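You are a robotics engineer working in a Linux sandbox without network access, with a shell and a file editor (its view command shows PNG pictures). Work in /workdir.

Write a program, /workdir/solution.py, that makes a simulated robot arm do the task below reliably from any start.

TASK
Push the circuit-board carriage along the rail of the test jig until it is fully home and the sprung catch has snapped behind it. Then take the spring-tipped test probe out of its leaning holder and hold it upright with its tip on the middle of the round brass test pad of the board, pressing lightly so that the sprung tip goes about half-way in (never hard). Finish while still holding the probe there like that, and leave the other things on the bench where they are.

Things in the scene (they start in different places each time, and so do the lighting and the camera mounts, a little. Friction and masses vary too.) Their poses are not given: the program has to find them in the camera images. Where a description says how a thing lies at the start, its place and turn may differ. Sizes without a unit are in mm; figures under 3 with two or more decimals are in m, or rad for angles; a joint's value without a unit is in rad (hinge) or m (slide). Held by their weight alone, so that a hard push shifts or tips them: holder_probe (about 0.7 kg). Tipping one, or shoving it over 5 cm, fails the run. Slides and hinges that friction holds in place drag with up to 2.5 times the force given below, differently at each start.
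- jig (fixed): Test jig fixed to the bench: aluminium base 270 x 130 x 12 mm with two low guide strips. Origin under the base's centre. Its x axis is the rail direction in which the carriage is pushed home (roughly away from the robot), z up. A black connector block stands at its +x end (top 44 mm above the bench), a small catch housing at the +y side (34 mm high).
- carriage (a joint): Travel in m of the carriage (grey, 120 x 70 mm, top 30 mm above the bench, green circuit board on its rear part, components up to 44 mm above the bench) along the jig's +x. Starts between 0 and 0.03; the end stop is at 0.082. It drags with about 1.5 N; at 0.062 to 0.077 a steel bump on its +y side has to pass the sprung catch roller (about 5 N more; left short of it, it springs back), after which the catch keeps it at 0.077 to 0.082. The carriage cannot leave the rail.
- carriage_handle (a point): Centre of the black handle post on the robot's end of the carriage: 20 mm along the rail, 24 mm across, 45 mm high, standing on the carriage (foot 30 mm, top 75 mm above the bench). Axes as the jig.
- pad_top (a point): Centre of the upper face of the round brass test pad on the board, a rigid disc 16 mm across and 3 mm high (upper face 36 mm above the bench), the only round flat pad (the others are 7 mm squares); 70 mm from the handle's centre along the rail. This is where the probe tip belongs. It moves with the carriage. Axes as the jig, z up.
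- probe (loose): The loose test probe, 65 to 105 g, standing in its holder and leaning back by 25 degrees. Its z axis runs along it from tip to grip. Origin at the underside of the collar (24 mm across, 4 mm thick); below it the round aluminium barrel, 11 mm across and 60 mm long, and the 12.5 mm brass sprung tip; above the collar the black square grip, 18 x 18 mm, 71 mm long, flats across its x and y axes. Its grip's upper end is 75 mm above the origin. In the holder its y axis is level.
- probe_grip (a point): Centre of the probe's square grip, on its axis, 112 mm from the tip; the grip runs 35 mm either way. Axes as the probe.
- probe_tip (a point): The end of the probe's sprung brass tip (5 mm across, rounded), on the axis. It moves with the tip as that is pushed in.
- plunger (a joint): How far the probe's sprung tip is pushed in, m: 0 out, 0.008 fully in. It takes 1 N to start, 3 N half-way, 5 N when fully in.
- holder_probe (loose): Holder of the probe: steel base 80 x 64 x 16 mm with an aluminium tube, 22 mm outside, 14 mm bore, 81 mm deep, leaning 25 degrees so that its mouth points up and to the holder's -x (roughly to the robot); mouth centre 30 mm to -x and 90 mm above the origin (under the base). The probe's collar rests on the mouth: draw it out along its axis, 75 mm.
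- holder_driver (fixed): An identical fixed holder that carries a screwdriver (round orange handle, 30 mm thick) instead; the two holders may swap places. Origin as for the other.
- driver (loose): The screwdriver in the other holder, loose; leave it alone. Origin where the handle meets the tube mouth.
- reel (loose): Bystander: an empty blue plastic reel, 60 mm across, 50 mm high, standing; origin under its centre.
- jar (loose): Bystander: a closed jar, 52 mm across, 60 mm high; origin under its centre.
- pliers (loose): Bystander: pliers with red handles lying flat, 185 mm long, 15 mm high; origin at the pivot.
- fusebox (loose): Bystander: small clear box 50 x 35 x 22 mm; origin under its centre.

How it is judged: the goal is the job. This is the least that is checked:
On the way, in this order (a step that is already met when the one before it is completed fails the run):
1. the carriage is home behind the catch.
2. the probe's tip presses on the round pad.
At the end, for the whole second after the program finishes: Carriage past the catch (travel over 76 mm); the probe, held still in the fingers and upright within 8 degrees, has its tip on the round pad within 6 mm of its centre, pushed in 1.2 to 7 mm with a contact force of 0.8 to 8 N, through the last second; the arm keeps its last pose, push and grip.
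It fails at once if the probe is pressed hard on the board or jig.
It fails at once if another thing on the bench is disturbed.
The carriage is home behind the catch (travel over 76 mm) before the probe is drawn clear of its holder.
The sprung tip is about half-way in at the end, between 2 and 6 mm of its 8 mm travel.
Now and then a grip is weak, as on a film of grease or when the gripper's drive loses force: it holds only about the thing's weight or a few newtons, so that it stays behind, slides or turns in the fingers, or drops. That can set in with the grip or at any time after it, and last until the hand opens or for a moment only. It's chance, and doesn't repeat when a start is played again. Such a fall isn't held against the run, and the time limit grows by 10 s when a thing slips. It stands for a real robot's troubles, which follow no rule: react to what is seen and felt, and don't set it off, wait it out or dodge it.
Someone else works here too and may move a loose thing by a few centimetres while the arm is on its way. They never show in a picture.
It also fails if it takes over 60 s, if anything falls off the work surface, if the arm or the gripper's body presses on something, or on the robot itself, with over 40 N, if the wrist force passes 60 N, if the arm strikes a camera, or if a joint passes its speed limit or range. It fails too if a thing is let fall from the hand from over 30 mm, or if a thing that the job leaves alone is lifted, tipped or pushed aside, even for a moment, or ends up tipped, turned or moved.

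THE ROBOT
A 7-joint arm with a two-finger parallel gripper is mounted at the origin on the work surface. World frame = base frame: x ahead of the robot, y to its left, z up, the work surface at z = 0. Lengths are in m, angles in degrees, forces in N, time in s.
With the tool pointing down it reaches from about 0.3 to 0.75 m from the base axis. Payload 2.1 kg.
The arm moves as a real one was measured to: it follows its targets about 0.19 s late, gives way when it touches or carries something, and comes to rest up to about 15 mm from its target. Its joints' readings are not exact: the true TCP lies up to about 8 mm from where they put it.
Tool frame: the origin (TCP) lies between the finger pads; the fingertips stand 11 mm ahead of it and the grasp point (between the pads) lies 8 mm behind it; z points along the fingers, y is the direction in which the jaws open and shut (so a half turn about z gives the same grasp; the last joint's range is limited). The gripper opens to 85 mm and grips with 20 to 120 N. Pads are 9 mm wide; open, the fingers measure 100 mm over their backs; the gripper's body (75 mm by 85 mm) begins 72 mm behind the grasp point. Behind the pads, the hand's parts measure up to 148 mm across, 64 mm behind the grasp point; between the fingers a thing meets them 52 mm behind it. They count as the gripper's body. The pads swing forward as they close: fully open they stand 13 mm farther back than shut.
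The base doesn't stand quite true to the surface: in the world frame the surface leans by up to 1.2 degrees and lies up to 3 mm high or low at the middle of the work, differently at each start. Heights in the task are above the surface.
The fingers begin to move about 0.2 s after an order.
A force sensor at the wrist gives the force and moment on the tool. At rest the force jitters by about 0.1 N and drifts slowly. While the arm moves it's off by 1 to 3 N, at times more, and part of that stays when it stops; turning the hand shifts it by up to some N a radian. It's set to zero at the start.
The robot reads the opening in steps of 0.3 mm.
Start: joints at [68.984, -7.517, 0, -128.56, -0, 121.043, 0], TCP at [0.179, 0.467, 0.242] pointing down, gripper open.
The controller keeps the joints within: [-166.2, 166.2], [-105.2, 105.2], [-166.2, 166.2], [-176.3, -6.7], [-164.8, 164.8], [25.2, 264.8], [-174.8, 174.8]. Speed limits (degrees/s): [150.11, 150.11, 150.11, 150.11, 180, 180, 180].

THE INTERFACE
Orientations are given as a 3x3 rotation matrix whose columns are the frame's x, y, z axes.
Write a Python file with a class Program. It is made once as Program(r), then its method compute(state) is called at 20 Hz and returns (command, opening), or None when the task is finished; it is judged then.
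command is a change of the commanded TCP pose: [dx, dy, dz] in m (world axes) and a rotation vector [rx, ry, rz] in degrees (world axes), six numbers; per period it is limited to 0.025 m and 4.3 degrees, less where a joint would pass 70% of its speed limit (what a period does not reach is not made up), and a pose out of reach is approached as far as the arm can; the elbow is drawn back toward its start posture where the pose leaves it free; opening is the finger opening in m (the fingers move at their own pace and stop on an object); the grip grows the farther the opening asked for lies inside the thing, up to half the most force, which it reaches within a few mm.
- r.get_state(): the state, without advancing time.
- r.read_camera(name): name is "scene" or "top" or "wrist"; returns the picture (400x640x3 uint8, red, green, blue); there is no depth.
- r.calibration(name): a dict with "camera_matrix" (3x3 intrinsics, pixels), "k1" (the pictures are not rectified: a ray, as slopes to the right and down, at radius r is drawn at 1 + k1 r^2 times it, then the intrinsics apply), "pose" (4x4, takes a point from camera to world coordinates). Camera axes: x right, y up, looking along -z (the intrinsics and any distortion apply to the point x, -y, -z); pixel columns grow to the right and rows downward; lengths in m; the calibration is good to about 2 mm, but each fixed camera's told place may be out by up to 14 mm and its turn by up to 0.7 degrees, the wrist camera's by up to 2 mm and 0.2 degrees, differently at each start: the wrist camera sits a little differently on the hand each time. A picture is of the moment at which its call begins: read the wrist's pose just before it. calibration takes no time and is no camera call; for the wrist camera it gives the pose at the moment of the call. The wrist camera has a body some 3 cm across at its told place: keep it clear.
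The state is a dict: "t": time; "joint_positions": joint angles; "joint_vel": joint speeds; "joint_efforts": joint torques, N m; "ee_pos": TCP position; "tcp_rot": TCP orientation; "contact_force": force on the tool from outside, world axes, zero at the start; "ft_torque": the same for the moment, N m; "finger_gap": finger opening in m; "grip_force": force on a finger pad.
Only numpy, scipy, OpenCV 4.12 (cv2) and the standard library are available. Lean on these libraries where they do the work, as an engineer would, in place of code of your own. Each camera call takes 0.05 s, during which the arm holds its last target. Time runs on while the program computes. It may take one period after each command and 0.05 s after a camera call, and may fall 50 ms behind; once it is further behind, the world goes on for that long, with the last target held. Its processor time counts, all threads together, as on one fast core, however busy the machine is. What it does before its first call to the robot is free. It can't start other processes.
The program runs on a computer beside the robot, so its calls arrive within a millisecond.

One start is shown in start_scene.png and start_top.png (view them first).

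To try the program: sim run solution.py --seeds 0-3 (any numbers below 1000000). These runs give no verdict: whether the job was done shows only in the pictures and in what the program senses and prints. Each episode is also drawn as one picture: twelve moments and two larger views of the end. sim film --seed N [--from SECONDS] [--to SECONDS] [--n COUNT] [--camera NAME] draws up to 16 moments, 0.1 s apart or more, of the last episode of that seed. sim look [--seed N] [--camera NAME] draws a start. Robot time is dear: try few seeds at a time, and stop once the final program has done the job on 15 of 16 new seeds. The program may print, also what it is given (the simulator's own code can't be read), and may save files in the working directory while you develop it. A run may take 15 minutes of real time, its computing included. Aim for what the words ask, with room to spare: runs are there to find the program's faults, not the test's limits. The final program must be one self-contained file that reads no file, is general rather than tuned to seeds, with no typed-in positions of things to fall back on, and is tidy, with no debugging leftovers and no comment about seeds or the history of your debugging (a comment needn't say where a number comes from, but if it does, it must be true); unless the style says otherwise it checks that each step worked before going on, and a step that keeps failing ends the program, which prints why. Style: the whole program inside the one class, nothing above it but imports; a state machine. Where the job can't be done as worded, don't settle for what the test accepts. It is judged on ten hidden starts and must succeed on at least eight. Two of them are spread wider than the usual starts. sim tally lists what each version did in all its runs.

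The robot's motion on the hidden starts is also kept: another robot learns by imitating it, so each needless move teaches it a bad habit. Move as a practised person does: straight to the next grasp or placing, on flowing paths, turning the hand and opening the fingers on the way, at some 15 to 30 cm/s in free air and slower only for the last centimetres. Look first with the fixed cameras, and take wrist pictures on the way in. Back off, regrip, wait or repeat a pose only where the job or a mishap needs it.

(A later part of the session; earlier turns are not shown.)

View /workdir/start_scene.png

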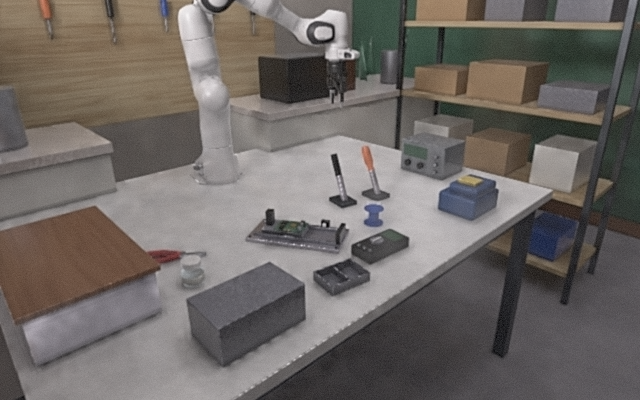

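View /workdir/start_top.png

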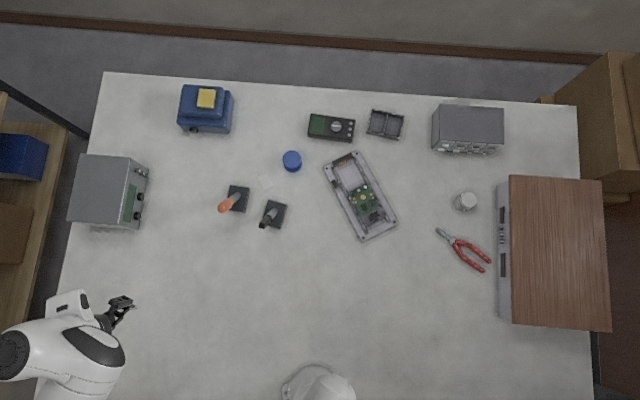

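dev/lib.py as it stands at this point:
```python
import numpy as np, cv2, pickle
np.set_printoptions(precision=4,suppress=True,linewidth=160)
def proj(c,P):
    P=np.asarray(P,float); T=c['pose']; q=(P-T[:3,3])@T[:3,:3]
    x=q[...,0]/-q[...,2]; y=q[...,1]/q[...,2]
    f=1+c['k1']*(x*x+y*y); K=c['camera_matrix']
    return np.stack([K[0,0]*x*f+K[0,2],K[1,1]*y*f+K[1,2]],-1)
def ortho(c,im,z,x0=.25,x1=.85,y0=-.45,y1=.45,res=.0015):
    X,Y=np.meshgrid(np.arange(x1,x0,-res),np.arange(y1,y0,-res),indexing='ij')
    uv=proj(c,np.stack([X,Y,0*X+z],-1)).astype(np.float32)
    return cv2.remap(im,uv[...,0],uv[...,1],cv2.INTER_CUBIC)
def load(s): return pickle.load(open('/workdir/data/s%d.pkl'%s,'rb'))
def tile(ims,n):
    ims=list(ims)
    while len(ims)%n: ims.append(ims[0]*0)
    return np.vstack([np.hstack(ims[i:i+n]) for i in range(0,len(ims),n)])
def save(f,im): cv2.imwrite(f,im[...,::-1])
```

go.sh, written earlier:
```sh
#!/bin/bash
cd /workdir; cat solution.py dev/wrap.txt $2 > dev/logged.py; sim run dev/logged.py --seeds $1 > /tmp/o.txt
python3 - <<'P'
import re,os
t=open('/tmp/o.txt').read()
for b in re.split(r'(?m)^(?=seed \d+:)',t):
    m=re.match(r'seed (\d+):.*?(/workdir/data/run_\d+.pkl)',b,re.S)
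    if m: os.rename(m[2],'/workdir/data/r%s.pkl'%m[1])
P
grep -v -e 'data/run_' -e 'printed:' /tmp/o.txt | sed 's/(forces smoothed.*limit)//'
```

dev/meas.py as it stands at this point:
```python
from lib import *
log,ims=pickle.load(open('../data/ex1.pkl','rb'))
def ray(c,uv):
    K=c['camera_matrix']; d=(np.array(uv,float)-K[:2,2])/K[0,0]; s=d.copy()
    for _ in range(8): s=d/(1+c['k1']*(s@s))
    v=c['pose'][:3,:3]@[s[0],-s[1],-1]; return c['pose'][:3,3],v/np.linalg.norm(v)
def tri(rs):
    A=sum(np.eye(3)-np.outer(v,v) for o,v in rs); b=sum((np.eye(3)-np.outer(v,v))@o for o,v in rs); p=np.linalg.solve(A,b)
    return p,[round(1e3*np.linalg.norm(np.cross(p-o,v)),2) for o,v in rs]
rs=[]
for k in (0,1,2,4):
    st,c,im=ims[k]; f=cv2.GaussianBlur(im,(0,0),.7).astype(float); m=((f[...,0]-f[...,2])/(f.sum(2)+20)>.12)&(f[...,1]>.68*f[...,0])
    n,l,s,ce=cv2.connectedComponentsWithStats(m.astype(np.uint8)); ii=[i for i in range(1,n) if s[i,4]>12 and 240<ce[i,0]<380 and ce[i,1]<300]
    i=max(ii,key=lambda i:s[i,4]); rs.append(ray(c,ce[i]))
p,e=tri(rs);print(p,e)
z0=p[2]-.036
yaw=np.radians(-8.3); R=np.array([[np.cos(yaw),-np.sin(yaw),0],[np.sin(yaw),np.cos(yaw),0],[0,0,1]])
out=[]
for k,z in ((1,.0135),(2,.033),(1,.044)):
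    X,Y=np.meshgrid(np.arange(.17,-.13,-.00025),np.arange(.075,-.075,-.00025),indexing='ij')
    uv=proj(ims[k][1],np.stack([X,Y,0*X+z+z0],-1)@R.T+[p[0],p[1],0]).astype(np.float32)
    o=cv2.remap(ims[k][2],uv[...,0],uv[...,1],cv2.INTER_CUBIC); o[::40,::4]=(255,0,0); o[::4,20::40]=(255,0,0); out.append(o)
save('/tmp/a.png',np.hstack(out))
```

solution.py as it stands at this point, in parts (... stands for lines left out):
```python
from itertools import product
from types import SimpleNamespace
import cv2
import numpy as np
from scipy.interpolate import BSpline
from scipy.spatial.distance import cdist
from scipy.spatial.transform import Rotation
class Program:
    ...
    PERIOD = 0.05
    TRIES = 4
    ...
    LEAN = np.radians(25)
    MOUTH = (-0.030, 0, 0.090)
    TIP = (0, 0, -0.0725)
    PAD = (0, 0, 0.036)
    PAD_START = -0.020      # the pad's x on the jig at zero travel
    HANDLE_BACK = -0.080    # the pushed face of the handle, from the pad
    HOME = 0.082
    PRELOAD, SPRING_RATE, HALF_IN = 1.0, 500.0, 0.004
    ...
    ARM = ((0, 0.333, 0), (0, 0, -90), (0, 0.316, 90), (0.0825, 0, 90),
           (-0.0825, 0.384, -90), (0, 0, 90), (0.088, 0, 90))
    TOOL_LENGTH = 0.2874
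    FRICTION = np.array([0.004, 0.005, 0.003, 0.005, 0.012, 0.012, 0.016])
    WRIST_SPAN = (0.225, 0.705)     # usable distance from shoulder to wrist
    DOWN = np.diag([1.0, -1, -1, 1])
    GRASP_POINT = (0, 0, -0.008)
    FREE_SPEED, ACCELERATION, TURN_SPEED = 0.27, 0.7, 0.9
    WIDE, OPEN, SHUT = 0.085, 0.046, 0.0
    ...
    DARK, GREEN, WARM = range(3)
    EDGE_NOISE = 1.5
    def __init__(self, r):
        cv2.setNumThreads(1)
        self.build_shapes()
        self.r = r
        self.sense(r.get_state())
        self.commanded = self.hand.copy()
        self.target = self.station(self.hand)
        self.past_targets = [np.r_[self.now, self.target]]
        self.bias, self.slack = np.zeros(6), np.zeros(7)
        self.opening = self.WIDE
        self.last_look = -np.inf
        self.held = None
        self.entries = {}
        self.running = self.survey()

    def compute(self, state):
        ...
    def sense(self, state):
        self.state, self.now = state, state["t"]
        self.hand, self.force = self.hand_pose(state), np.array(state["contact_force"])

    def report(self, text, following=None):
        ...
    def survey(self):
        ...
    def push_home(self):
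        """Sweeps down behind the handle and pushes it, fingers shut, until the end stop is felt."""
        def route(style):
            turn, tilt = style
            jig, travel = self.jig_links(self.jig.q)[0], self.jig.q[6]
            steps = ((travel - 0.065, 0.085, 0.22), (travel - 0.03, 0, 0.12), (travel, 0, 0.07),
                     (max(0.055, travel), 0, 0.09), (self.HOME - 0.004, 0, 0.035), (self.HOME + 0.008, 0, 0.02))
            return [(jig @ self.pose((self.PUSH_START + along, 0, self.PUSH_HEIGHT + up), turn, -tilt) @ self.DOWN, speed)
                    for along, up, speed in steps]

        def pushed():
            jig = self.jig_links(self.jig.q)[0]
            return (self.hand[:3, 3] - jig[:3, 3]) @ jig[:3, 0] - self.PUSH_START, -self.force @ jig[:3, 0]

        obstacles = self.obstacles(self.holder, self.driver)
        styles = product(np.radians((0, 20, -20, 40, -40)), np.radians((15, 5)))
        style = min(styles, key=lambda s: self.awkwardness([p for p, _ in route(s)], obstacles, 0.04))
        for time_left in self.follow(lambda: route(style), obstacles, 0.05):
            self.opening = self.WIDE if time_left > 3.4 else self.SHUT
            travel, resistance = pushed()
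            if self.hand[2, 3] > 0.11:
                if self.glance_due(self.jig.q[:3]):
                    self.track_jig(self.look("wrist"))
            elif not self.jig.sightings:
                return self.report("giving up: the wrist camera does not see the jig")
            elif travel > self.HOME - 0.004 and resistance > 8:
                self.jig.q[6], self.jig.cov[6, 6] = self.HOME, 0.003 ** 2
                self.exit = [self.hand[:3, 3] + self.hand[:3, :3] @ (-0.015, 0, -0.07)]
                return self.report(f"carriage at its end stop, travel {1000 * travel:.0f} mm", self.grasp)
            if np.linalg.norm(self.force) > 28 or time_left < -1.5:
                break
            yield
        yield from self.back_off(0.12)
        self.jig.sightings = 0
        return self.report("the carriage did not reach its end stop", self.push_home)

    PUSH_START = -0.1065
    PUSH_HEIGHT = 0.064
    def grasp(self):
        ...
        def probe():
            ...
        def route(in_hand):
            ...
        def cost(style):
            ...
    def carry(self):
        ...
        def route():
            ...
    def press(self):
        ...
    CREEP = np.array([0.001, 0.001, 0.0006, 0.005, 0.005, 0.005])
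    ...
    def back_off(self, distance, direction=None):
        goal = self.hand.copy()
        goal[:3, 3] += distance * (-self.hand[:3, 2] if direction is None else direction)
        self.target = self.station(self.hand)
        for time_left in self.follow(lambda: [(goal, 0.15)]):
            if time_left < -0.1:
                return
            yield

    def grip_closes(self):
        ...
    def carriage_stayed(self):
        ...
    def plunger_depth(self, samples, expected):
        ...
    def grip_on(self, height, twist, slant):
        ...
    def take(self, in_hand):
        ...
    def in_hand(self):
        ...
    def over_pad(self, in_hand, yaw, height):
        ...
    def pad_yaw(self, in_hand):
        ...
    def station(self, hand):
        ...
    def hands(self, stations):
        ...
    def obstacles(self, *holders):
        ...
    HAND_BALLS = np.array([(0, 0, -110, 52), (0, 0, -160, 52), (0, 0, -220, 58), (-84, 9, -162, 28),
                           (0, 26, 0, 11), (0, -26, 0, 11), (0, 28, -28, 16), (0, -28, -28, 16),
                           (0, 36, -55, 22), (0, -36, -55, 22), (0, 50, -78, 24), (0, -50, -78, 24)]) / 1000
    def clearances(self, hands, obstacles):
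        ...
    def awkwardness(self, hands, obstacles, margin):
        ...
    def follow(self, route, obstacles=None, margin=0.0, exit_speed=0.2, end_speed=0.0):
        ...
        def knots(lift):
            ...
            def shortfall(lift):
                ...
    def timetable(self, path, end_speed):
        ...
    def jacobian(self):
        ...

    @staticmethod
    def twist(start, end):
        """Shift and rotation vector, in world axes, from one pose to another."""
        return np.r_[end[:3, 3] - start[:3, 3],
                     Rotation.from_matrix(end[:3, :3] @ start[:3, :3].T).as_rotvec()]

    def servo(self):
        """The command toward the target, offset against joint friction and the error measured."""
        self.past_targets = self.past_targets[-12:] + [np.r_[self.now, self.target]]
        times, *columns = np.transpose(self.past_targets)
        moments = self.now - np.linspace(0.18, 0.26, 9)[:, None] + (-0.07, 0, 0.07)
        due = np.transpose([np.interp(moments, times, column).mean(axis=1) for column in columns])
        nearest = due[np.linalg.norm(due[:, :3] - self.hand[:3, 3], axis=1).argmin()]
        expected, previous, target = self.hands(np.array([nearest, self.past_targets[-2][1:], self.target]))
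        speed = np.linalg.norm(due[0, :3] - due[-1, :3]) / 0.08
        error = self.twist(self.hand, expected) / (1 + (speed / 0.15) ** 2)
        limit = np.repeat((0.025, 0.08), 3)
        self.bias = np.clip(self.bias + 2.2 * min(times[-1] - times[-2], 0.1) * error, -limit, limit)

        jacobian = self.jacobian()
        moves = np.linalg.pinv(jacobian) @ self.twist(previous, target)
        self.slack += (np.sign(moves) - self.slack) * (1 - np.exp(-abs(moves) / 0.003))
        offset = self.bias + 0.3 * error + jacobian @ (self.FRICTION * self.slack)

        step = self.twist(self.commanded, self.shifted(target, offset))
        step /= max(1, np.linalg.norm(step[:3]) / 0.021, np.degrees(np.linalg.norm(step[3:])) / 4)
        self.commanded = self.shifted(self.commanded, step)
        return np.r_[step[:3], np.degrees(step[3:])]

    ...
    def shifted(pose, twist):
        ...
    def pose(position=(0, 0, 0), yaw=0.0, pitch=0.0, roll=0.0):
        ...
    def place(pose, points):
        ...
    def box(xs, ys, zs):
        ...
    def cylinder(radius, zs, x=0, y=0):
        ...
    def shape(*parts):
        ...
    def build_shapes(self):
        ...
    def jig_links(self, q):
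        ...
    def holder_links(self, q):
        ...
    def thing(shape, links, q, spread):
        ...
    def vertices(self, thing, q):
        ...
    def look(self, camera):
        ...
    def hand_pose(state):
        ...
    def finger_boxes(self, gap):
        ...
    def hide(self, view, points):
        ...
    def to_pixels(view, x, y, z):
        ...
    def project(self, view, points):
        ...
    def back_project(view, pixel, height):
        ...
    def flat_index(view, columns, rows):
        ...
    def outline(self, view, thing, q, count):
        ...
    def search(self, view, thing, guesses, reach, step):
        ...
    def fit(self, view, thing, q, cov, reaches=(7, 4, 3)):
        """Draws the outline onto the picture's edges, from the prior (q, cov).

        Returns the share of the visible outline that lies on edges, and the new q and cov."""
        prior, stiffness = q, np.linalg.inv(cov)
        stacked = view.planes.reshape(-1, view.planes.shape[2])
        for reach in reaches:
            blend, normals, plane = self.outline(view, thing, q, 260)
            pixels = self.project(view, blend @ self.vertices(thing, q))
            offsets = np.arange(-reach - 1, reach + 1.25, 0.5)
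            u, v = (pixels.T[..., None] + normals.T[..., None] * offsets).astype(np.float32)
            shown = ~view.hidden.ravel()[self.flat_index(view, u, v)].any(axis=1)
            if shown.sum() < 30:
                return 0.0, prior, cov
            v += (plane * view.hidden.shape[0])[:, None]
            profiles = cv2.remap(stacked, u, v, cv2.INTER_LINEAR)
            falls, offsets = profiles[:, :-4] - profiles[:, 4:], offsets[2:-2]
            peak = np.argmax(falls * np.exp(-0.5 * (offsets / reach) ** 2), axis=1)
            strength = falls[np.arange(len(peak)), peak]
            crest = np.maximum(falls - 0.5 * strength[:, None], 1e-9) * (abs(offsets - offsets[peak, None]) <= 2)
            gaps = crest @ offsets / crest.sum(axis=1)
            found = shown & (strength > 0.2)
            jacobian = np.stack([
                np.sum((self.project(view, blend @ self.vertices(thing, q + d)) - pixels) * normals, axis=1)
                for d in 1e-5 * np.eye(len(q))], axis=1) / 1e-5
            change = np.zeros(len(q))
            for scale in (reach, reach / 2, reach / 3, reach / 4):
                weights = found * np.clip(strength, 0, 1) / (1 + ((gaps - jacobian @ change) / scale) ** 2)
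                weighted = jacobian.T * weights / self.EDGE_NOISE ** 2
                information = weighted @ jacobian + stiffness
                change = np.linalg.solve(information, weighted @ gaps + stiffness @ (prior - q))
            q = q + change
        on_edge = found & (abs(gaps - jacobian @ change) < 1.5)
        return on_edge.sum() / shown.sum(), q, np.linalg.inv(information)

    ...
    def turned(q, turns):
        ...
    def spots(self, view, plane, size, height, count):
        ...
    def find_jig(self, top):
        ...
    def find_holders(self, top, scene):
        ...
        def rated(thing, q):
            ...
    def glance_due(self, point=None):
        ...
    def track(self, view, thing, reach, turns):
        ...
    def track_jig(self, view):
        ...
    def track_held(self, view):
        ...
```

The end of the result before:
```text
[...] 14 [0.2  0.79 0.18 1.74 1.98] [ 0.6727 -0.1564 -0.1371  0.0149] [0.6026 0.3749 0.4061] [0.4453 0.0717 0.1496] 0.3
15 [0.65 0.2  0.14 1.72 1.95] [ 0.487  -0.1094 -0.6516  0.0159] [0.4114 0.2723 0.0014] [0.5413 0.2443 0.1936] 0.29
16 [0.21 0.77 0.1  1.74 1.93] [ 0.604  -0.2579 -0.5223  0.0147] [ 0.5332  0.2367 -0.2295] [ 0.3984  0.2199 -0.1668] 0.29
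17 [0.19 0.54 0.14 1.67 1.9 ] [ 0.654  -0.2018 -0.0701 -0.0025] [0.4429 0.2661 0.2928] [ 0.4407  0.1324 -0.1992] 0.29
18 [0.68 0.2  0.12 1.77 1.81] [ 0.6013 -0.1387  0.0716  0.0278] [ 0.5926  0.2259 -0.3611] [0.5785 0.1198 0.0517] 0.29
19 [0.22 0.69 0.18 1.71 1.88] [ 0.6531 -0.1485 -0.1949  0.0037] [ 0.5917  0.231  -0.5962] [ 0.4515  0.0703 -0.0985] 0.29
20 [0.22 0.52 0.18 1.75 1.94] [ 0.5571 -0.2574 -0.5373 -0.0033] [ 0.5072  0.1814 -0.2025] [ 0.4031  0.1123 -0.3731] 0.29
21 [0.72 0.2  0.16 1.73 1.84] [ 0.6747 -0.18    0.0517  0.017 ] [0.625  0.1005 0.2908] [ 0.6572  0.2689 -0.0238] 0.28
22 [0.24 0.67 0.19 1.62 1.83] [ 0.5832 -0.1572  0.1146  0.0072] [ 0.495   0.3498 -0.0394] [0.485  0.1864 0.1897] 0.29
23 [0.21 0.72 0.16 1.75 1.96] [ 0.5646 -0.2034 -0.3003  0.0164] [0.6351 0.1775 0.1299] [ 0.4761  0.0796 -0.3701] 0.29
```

```bash
cd /workdir/dev; cat > show.py <<'E'
import sys
from lib import *
s=sys.argv[1];log,ims=pickle.load(open('../data/r%s.pkl'%s,'rb'));mode=sys.argv[2];a,b=map(float,sys.argv[3:5]);n=int(sys.argv[5]) if len(sys.argv)>5 else 1
f=lambda x,k=1e3:' '.join('%6.1f'%(v*k) for v in x)
if 'l' in mode:
  for l in [l for l in log if a<=l['st']['t']<=b][::n]:
    st=l['st'];d=l['dbg'];print('%5.2f'%st['t'],l['state'][:5],f(st['ee_pos']),'|',f(l['target'][:3]-st['ee_pos']),'|',f(l['bias'][:3]),'|F',f(st['contact_force'],1),'g%.1f %.0f'%(st['finger_gap']*1e3,st['grip_force']),'c%.0f'%(l['cpu']*1e3),*(['d%.1f p%.1f'%(d[0]*1e3,d[1]),f(d[2])] if type(d)==tuple else []))
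I=[i for i in ims if a<=i['st']['t']<=b and i['n']=='wrist']
if 'f' in mode:
  for i in I:
    for name,sh,q,_,L in i['fits']: print('%5.2f'%i['st']['t'],name[:5],'%.2f'%sh,f(q),'|',f(L[-1][:3,3]))
if 'i' in mode:
  o=[]
  for i in I[::n]:
    z=2 if 'z' in mode else 1
    im=cv2.resize(i['im'],None,fx=z,fy=z,interpolation=cv2.INTER_CUBIC)
    for name,sh,q,P,_ in {x[0]:x for x in i['fits']}.values():
        for p in P:
          if 'r' not in mode: cv2.polylines(im,[cv2.convexHull((((p+.5)*z-.5)*16).astype(np.int32))],True,(0,255,255) if sh>.6 else (255,0,0),1,cv2.LINE_AA,4)
    if z==2: im=im[160:680,440:920].copy()
    cv2.putText(im,'%.2f'%i['st']['t'],(5,20),0,.7,(255,255,0),2);o.append(im)
  save('/tmp/a.png',tile(o,4 if z==2 else 3))
E
./go.sh 1; python3 show.py 1 lf 0 60 2;  python3 show.py 1 i 0 60 3
```

View /tmp/a.png

```text
seed 1: ran (9.09 s, 0.29 s of it while the program computed)
  peaks : {'wrist_N': 28.28, 'joint_speed': 0.42}
      6.4 s: the carriage did not reach its end stop
      7.8 s: giving up: the wrist camera does not see the jig
seed 1 drawn, picture: /workdir/pics/film_26_1.png
1 run
 0.00 surve  179.2  466.5  242.2 |    0.0    0.0    0.0 |    0.0   -0.0   -0.0 |F    0.0    0.0    0.0 g85.3 0 c321
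 0.49 push_  179.2  466.5  242.2 |    1.5   -4.9    1.8 |    0.1   -0.2    0.1 |F   -0.0   -0.2   -0.1 g85.3 0 c2
 0.59 push_  179.5  466.2  242.0 |    3.7  -12.7    4.7 |    0.1   -0.5    0.2 |F   -0.4    0.4    0.1 g85.3 0 c2
 0.69 push_  181.6  464.1  241.0 |    6.4  -26.5   10.5 |   -0.0   -0.7    0.6 |F   -0.3    1.0   -0.8 g85.0 0 c1
 0.79 push_  185.5  458.0  240.6 |    8.7  -40.8   15.9 |   -0.5   -0.7    1.2 |F   -0.4    1.2   -0.5 g85.0 0 c1
 0.89 push_  190.9  446.6  242.8 |    9.8  -51.3   17.8 |   -1.0   -0.7    1.8 |F   -0.3    0.7   -0.4 g85.0 0 c1
 0.99 push_  197.8  430.2  248.0 |    9.8  -57.6   15.6 |   -1.5   -0.8    2.2 |F    0.2    0.4    0.1 g85.0 0 c2
 1.09 push_  205.6  409.6  254.6 |    9.2  -60.6   10.9 |   -2.1   -0.9    2.5 |F   -1.5    1.4    0.2 g85.0 0 c1
 1.19 push_  213.2  386.6  260.6 |    8.9  -61.8    5.7 |   -2.6   -1.1    2.6 |F   -0.6    0.3   -0.7 g85.0 0 c2
 1.29 push_  220.4  362.4  264.8 |    9.3  -62.4    1.3 |   -3.2   -1.2    2.6 |F   -0.2   -0.0    2.0 g85.0 0 c3
 1.39 push_  227.1  337.2  266.9 |   10.2  -62.3   -2.1 |   -3.6   -1.3    2.5 |F    1.3    1.1   -0.2 g85.0 0 c2
 1.49 push_  233.7  311.3  267.1 |   11.3  -61.8   -4.5 |   -4.0   -1.4    2.5 |F   -0.3    0.8    0.6 g85.0 0 c2
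 1.59 push_  240.4  285.0  265.9 |   12.3  -61.0   -6.4 |   -4.4   -1.5    2.4 |F   -1.5    2.4   -1.2 g85.0 0 c2
 1.69 push_  247.2  258.6  263.7 |   13.3  -60.1   -8.1 |   -4.6   -1.6    2.4 |F   -0.7   -0.4   -0.3 g85.0 0 c2
 1.79 push_  254.0  232.0  260.8 |   14.1  -59.0   -9.6 |   -4.8   -1.7    2.4 |F   -1.9    1.5    1.0 g85.0 0 c2
 1.89 push_  261.0  205.7  257.1 |   14.9  -58.0  -10.9 |   -5.0   -1.6    2.4 |F   -0.8   -0.0    1.7 g85.0 0 c2
 1.99 push_  267.8  179.6  253.1 |   15.6  -57.1  -12.2 |   -5.0   -1.7    2.3 |F   -0.6    0.4   -0.2 g85.0 0 c1
 2.09 push_  274.3  153.5  248.9 |   16.7  -56.0  -14.0 |   -5.1   -1.8    2.2 |F    0.9    0.3   -0.7 g71.7 0 c1
 2.19 push_  280.7  127.5  244.8 |   17.9  -54.7  -16.3 |   -5.0   -1.8    2.0 |F    1.5    2.3   -1.1 g56.4 0 c26
 2.34 push_  290.0   91.9  237.7 |   25.3  -61.9  -19.9 |   -4.9   -1.6    1.8 |F   -0.1    0.2    0.4 g34.2 0 c0
 2.44 push_  295.9   72.0  232.8 |   32.2  -71.8  -23.2 |   -4.7   -1.5    1.5 |F   -1.8    0.5    0.6 g19.3 0 c18
 2.59 push_  310.0   31.4  221.8 |   31.5  -68.3  -28.6 |   -4.5   -1.4    1.4 |F   -0.1    1.0   -0.2 g0.0 0 c1
 2.69 push_  319.3    6.0  214.3 |   30.3  -64.5  -35.0 |   -4.2   -1.2    1.2 |F   -0.6   -0.1    1.6 g0.0 0 c16
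 2.84 push_  332.8  -33.6  197.1 |   27.7  -50.4  -40.7 |   -3.9   -1.1    1.1 |F    0.6   -1.8   -0.1 g0.0 0 c0
 2.94 push_  338.9  -52.3  184.1 |   29.1  -44.2  -44.2 |   -3.2   -1.1    1.0 |F   -1.4   -0.6    1.5 g0.0 0 c13
 3.09 push_  349.0  -76.1  160.5 |   29.9  -30.4  -45.7 |   -2.6   -1.3    0.9 |F   -0.9   -0.6   -2.4 g0.0 0 c1
 3.19 push_  357.0  -87.7  146.8 |   28.6  -20.5  -47.6 |   -1.5   -1.9    0.6 |F    0.5   -0.2   -1.0 g0.0 0 c14
 3.34 push_  369.2 -101.6  123.7 |   26.7   -8.3  -44.0 |   -0.9   -2.1    0.2 |F   -1.4   -0.7   -1.3 g0.0 0 c0
 3.44 push_  376.6 -103.4  109.6 |   27.0   -7.8  -39.7 |   -0.1   -2.5   -0.4 |F   -0.1   -0.6    1.9 g0.0 0 c2
 3.54 push_  385.8 -103.2   95.3 |   26.8   -9.5  -30.8 |    0.5   -3.1   -1.1 |F   -2.0   -0.2   -1.4 g0.0 0 c2
 3.64 push_  394.8 -105.2   82.3 |   27.0   -8.8  -18.0 |    1.0   -3.8   -1.8 |F    0.6    0.1   -2.3 g0.0 0 c0
 3.74 push_  403.7 -109.9   72.6 |   26.3   -5.4   -8.2 |    1.6   -4.2   -2.6 |F    0.6    0.3   -0.5 g0.0 0 c0
 3.84 push_  412.6 -114.1   66.9 |   25.3   -2.5   -2.4 |    2.2   -4.2   -3.0 |F   -0.5    0.3   -0.8 g0.0 0 c0
 3.94 push_  421.8 -115.6   63.9 |   24.1   -2.2    0.7 |    2.7   -4.0   -3.0 |F   -4.9   -0.5    2.5 g-0.0 2 c0
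 4.04 push_  429.3 -116.5   62.5 |   24.8   -2.6    2.1 |    3.3   -3.9   -2.7 |F   -4.4    0.5    3.7 g-0.0 2 c1
 4.14 push_  436.2 -117.6   62.5 |   26.3   -2.7    2.2 |    4.1   -3.8   -2.4 |F   -3.9   -0.0    2.5 g-0.0 2 c1
 4.24 push_  443.0 -118.8   62.5 |   27.9   -2.9    2.2 |    5.1   -3.7   -2.0 |F   -4.5   -0.8    1.2 g-0.0 2 c0
 4.34 push_  450.5 -120.1   62.5 |   28.4   -2.8    2.2 |    6.2   -3.6   -1.7 |F   -4.5   -1.0    1.5 g-0.0 2 c0
 4.44 push_  458.9 -121.5   62.5 |   27.1   -2.5    2.3 |    7.4   -3.5   -1.3 |F   -4.6   -0.9    1.4 g-0.0 2 c0
 4.54 push_  467.5 -123.0   62.5 |   24.1   -1.8    2.4 |    8.5   -3.4   -1.0 |F   -3.7   -0.1    1.5 g-0.0 2 c1
 4.64 push_  474.5 -124.3   62.4 |   21.8   -1.3    2.5 |    9.8   -3.2   -0.5 |F   -9.4    0.4    8.9 g-0.0 5 c0
 4.74 push_  477.6 -124.8   62.6 |   22.4   -1.3    2.3 |   11.6   -3.1   -0.1 |F   -7.8    0.8    2.5 g-0.0 4 c1
 4.84 push_  483.3 -125.7   62.7 |   19.9   -0.9    2.3 |   13.7   -3.0    0.3 |F   -3.0   -0.2   -1.4 g-0.0 1 c0
 4.94 push_  491.7 -127.1   62.5 |   14.2    0.0    2.4 |   15.2   -2.7    0.8 |F  -19.4    0.6   17.4 g-0.0 12 c0
 5.04 push_  491.3 -127.0   62.5 |   17.0   -0.4    2.4 |   17.1   -2.5    1.3 |F  -13.3    0.6    6.6 g-0.0 6 c1
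 5.14 push_  491.4 -127.0   62.6 |   18.3   -0.6    2.4 |   19.7   -2.5    1.8 |F  -14.9    0.3    7.2 g-0.0 7 c2
 5.24 push_  491.5 -127.0   62.7 |   18.5   -0.7    2.3 |   22.9   -2.5    2.3 |F  -17.5    0.9    8.1 g-0.0 9 c2
 5.34 push_  491.6 -127.0   62.8 |   18.3   -0.7    2.2 |   25.0   -2.6    2.8 |F  -19.5    0.7    9.0 g-0.0 10 c1
 5.44 push_  491.7 -127.0   62.8 |   18.3   -0.7    2.2 |   25.0   -2.7    3.3 |F  -21.6    0.6   10.9 g-0.0 11 c0
 5.54 push_  491.8 -127.0   62.7 |   -0.1    0.0    0.9 |   25.0   -2.9    3.8 |F  -24.5    1.3   15.9 g-0.0 12 c1
 5.64 push_  491.6 -127.0   62.7 |   -0.3    0.1    7.9 |   25.0   -3.0    4.2 |F  -21.4    1.5   13.0 g-0.0 11 c2
 5.74 push_  491.4 -127.2   62.8 |   -1.0    0.2   21.8 |   25.0   -3.0    4.6 |F  -14.0    2.6    5.8 g-0.0 7 c2
 5.84 push_  491.3 -127.3   63.1 |   -2.3    0.4   42.4 |   25.0   -3.0    5.3 |F   -9.6    0.9   -3.1 g-0.0 5 c1
 5.94 push_  491.3 -127.2   64.5 |   -3.9    0.4   67.5 |   25.0   -3.0    6.4 |F   -6.8    0.5   -7.5 g0.0 3 c0
 6.04 push_  491.6 -126.4   73.5 |   -5.7   -0.3   81.5 |   24.9   -3.0    7.8 |F   -5.1    0.1   -5.2 g0.0 1 c0
 6.14 push_  495.9 -125.9   95.9 |  -11.0   -0.8   75.2 |   24.5   -3.0    9.0 |F   -0.8    1.7   -2.4 g0.0 0 c0
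 6.24 push_  507.2 -126.9  130.8 |  -22.9    0.2   49.4 |   23.3   -3.0    9.9 |F   -0.1    1.9    1.7 g0.0 0 c0
 6.34 push_  512.9 -127.8  164.1 |  -28.7    1.2   18.3 |   20.6   -2.9   10.0 |F   -1.1    0.2    0.4 g0.0 0 c0
 6.44 push_  511.7 -128.6  186.3 |  -28.7    2.1   -4.2 |   13.3   -2.4    7.7 |F    0.8    0.5    2.1 g0.0 0 c31
 6.59 push_  504.5 -129.6  197.0 |  -33.6    5.3  -18.3 |    8.7   -1.8    4.6 |F   -0.4    0.0    1.2 g0.0 0 c0
 6.69 push_  498.1 -130.0  192.4 |  -43.7    8.8  -18.3 |    4.8   -0.8    2.2 |F   -0.6   -1.2    2.0 g0.0 0 c21
 6.84 push_  480.4 -129.4  176.6 |  -61.9   14.7  -12.6 |    3.6   -0.2    2.3 |F   -0.4    0.9   -2.5 g0.0 0 c2
 6.94 push_  469.5 -128.9  169.1 |  -72.9   18.2  -11.2 |    2.4    0.6    2.9 |F    0.9    0.6    0.5 g0.0 0 c21
 7.09 push_  440.1 -125.6  159.1 |  -63.7   18.6   -6.9 |    1.4    1.2    3.3 |F   -1.0    0.7   -0.7 g0.0 0 c1
 7.19 push_  418.8 -121.0  155.4 |  -46.7   14.8  -10.2 |   -0.8    2.5    3.9 |F   -1.0    0.9   -0.6 g0.0 0 c24
 7.34 push_  389.1 -112.6  150.7 |  -12.3    5.7  -29.5 |   -2.1    3.2    4.3 |F   -2.9   -0.1    0.2 g0.0 0 c0
 7.44 push_  378.9 -107.2  146.5 |    4.3   -0.7  -41.9 |   -3.1    3.3    4.2 |F   -1.6    0.6    2.2 g0.0 0 c25
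 7.59 push_  374.4 -102.1  130.2 |   18.9   -7.4  -46.3 |   -3.0    2.9    3.8 |F   -1.9    0.5   -1.0 g0.0 0 c2
 7.69 push_  377.8 -102.4  119.9 |   22.9   -8.3  -46.9 |   -2.4    2.1    2.1 |F   -1.1   -0.9    0.9 g0.0 0 c28
 2.19 jig_s 0.78  527.8 -130.4    1.4 -155.5   -4.4   -1.1    8.3 |  516.2 -128.6    1.3
 2.44 jig_s 0.71  527.4 -130.8    1.0 -153.4   -6.6   -3.5    8.4 |  515.9 -129.0    0.9
 2.69 jig_s 0.77  526.7 -130.6    1.1 -153.0   -7.0   -4.9    8.7 |  515.5 -128.8    1.0
 2.94 jig_s 0.00  526.7 -130.6    1.1 -153.0   -7.0   -4.9    8.7 |  515.5 -128.8    1.0
 3.19 jig_s 0.00  526.7 -130.6    1.1 -153.0   -7.0   -4.9    8.7 |  515.5 -128.8    1.0
 6.44 jig_s 0.18  565.9 -137.7   -1.3  -88.2   -7.9   -6.1    7.6 |  553.6 -136.6   -1.4
 6.69 jig_s 0.23  519.3 -130.7    4.5 -151.5   -9.9   -4.0   14.1 |  513.5 -129.8    4.4
 6.94 jig_s 0.20  519.8 -129.8    3.8 -149.9   -8.7   -2.9   10.7 |  510.5 -128.4    3.7
 7.19 jig_s 0.23  527.7 -171.0   -1.4 -103.4   -8.1  -11.4    7.2 |  514.9 -169.6   -1.5
 7.44 jig_s 0.22  504.4 -168.8   -2.6 -145.5   -8.9  -12.4    2.7 |  487.2 -166.3   -2.8
 7.69 jig_s 0.26  506.2 -165.8    0.6 -111.9   -6.7   -8.1   12.2 |  498.4 -165.0    0.5
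```

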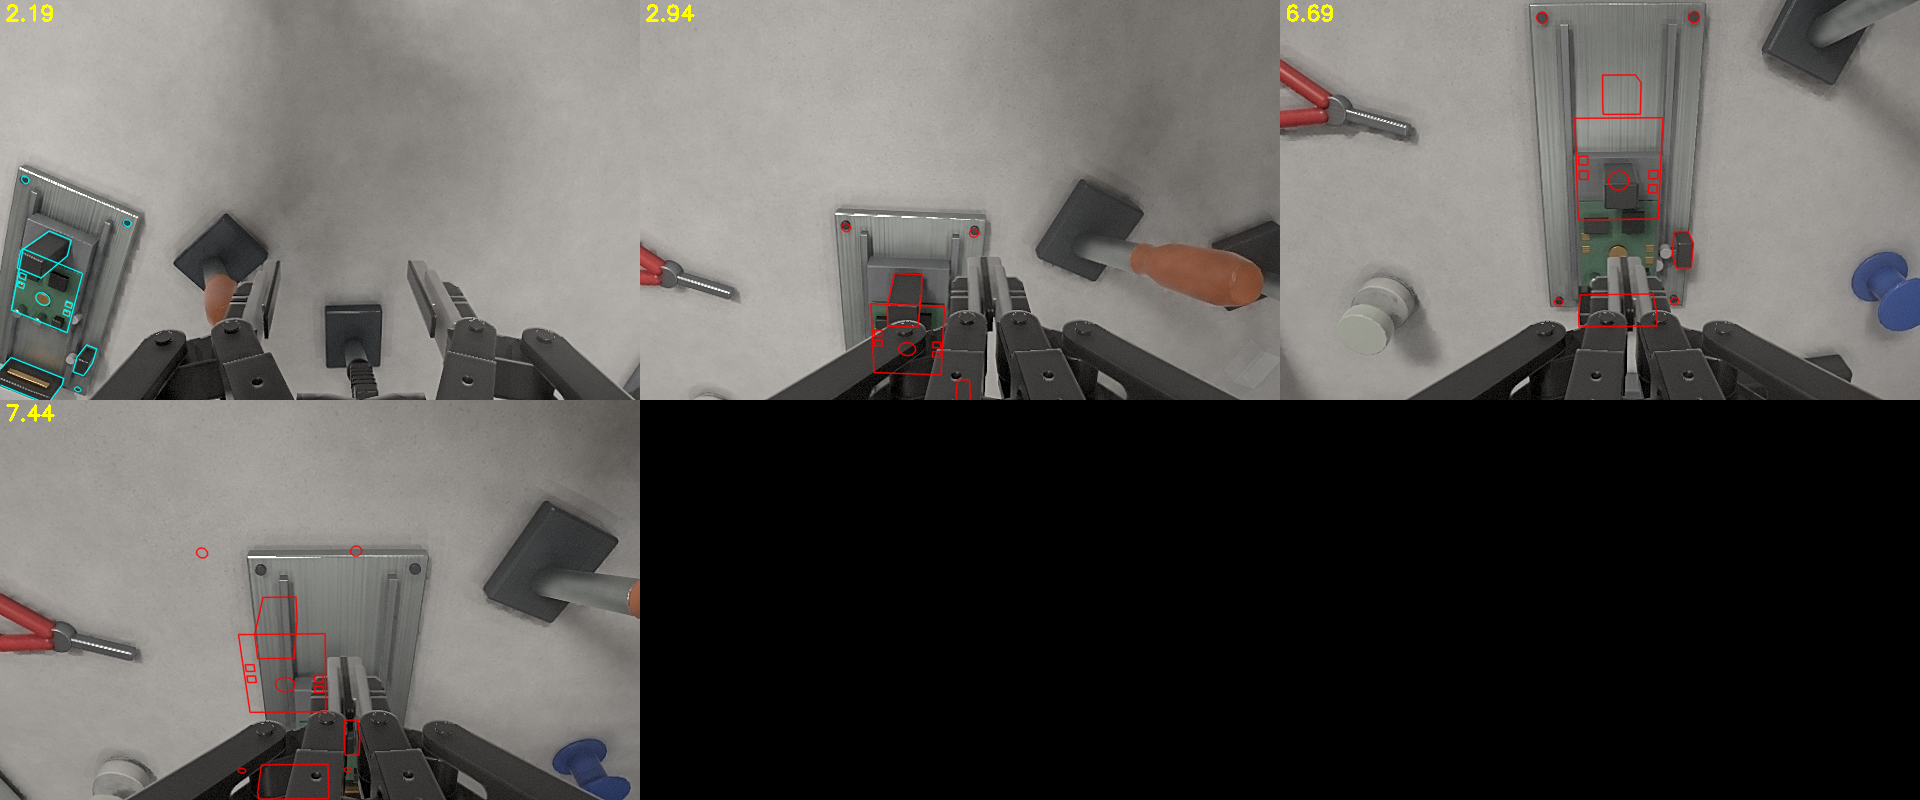

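```bash
cd /workdir/dev; cat > ed.py <<'E'
F='/workdir/solution.py'
def rep(a,b,n=1):
    s=open(F).read(); assert s.count(a)>=1,a; assert n!=1 or s.count(a)==1,('many',a); open(F,'w').write(s.replace(a,b))
def between(a,b,new):
    s=open(F).read(); i=s.index(a); j=s.index(b,i) if b else len(s); open(F,'w').write(s[:i]+new+s[j:])
E
python3 - <<'E'
from ed import *
rep("time_left > 3.4","time_left > 3.0")
rep("(self.HOME + 0.008, 0, 0.02)","(self.HOME + 0.014, 0, 0.03)")
rep('''travel > self.HOME - 0.004 and resistance > 8:
                self.jig.q[6], self.jig.cov[6, 6] = self.HOME, 0.003 ** 2
                self.exit = [self.hand[:3, 3] + self.hand[:3, :3] @ (-0.015, 0, -0.07)]
''','''travel > self.HOME - 0.015 and resistance > 14.5 and self.speed < 0.006:
                self.jig.q[6], self.jig.sightings = self.HOME, 0
                self.ease_off()
                self.exit = self.place(self.hand, [(-0.012, 0, -0.008), (-0.012, 0, -0.06)])
''')
rep('''        self.state, self.now = state, state["t"]
        self.hand, self.force''','''        if self.state is not None and state["t"] > self.now:
            self.speed = np.linalg.norm(state["ee_pos"] - self.hand[:3, 3]) / (state["t"] - self.now)
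        self.state, self.now = state, state["t"]
        self.hand, self.force''')
rep("        self.r = r\n","        self.r, self.state, self.speed = r, None, 0.0\n")
rep('''        self.target = self.station(self.hand)
        self.past_targets = [np.r_[self.now, self.target]]
        self.bias, self.slack = np.zeros(6), np.zeros(7)
''','''        self.ease_off()
''')
rep('''        self.target = self.station(self.hand)
        for time_left''','''        self.ease_off()
        for time_left''')
rep('''    def servo(self):''','''    def ease_off(self):
        """Makes the hand's present pose the target, and lets any push on the command fade."""
        self.target = self.station(self.hand)
        self.past_targets = [np.r_[self.now - self.PERIOD, self.target]]
        self.bias, self.slack = np.zeros(6), np.zeros(7)
        self.fading = self.twist(self.hand, self.commanded)

    def servo(self):''')
rep("        offset = self.bias + 0.3","        self.fading *= 0.6\n        offset = self.fading + self.bias + 0.3")
rep("shown.sum() < 30","shown.sum() < 24")
E
./go.sh 1; python3 show.py 1 lf 4.6 60 2;  python3 show.py 1 i 5 60 3
```

View /tmp/a.png

```text
seed 1: ran (8.48 s, 0.28 s of it while the program computed)
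  peaks : {'wrist_N': 17.6, 'joint_speed': 0.41}
      5.8 s: the carriage did not reach its end stop
      7.2 s: giving up: the wrist camera does not see the jig
seed 1 drawn, picture: /workdir/pics/film_27_1.png
1 run
 4.63 push_  474.4 -124.1   62.4 |   21.9   -1.5    2.5 |    9.8   -3.2   -0.6 |F   -9.0    0.8    8.9 g-0.0 5 c1
 4.73 push_  477.6 -124.7   62.7 |   22.9   -1.5    2.2 |   11.6   -3.1   -0.2 |F   -8.2    0.9    3.1 g-0.0 4 c3
 4.83 push_  483.3 -125.6   62.7 |   20.9   -1.2    2.2 |   13.7   -3.0    0.3 |F   -3.4   -0.2   -1.2 g-0.0 1 c3
 4.93 push_  491.8 -127.0   62.6 |   -0.1    0.0    0.9 |    0.0    0.0    0.0 |F  -22.1    1.0   18.9 g-0.0 13 c1
 5.03 push_  491.2 -126.9   62.5 |   -0.0    0.1    7.9 |    0.1   -0.0    0.0 |F  -10.7    0.5    5.8 g-0.0 5 c0
 5.13 push_  490.9 -126.9   62.5 |   -0.8    0.4   21.9 |    0.3   -0.0    0.1 |F   -5.9    0.7    3.1 g-0.0 3 c0
 5.23 push_  490.7 -127.0   63.1 |   -2.2    1.1   42.2 |    0.4   -0.0    0.5 |F   -1.7    1.2   -2.2 g0.0 1 c2
 5.33 push_  490.7 -127.0   67.9 |   -4.3    1.6   63.8 |    0.5    0.0    1.4 |F   -1.5   -0.1   -2.1 g0.0 0 c0
 5.43 push_  490.7 -126.0   81.9 |   -6.1    1.2   72.9 |    0.4    0.0    2.2 |F    0.1    0.0   -2.9 g0.0 0 c0
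 5.53 push_  490.4 -124.5  105.6 |   -7.0    0.1   65.3 |    0.3   -0.0    2.8 |F    0.6    0.3   -0.0 g0.0 0 c2
 5.63 push_  489.9 -123.6  133.9 |   -7.2   -0.7   46.1 |   -0.0   -0.1    3.4 |F    0.8    1.8    0.5 g0.0 0 c1
 5.73 push_  489.0 -123.5  160.0 |   -6.5   -0.7   22.2 |   -0.5   -0.3    3.6 |F   -0.9    1.7    1.0 g0.0 0 c0
 5.83 push_  487.3 -123.8  178.5 |   -6.0   -0.2    3.4 |   -1.6   -0.4    3.0 |F   -0.1    0.1    1.7 g0.0 0 c32
 5.98 push_  484.4 -124.4  188.7 |  -15.2    2.5  -10.3 |   -2.1   -0.3    1.7 |F   -1.7   -0.3    0.7 g0.0 0 c0
 6.08 push_  482.1 -125.1  187.0 |  -29.5    5.9  -13.2 |   -2.3    0.0    0.6 |F    1.2   -0.3    1.3 g0.0 0 c31
 6.23 push_  471.6 -125.8  176.1 |  -54.9   12.6  -12.5 |   -2.5    0.5    0.7 |F   -0.4    1.2   -0.1 g9.0 0 c2
 6.33 push_  462.2 -125.8  169.0 |  -66.8   16.2  -11.4 |   -3.1    1.2    1.4 |F    1.4   -0.1   -0.8 g0.0 0 c30
 6.48 push_  432.1 -123.6  157.4 |  -56.2   17.3   -5.4 |   -3.7    1.7    1.8 |F   -0.9   -0.4   -1.8 g0.0 0 c2
 6.58 push_  410.5 -119.6  153.1 |  -38.5   13.9   -8.6 |   -4.9    3.0    2.8 |F   -1.4    0.1    0.9 g0.0 0 c26
 6.73 push_  382.4 -111.7  148.8 |   -5.2    5.1  -28.6 |   -5.4    3.8    3.4 |F   -2.1   -1.5    1.1 g0.0 0 c2
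 6.83 push_  373.9 -106.5  145.1 |    9.8   -1.3  -41.3 |   -5.5    3.8    3.5 |F   -1.9    0.5   -0.7 g0.0 0 c33
 6.98 push_  371.7 -100.9  129.4 |   22.0   -8.6  -46.1 |   -5.1    3.3    3.1 |F   -1.7    0.4   -0.6 g0.0 0 c2
 7.08 push_  375.6 -101.3  118.8 |   25.6   -9.4  -46.3 |   -4.1    2.4    1.4 |F   -1.0    0.5    1.2 g0.0 0 c30
 5.83 jig_s 0.22  519.5 -130.1    4.5 -150.9  -10.1   -4.9   14.3 |  513.8 -129.3    4.4
 6.08 jig_s 0.22  519.6 -130.3    3.9 -150.3   -9.7   -4.8   14.7 |  514.4 -129.5    3.8
 6.33 jig_s 0.19  519.9 -129.9    1.4 -149.1   -4.4   -3.3   11.1 |  511.1 -128.6    1.3
 6.58 jig_s 0.20  506.2 -164.8   -0.1  -74.1   -6.8  -12.8    8.1 |  494.3 -163.9   -0.2
 6.83 jig_s 0.30  506.6 -168.0   -3.7 -127.6   -8.7  -16.8    0.7 |  487.5 -165.6   -3.9
 7.08 jig_s 0.31  506.9 -164.7    1.3  -96.2   -5.8   -8.9   12.7 |  499.6 -164.0    1.2
```

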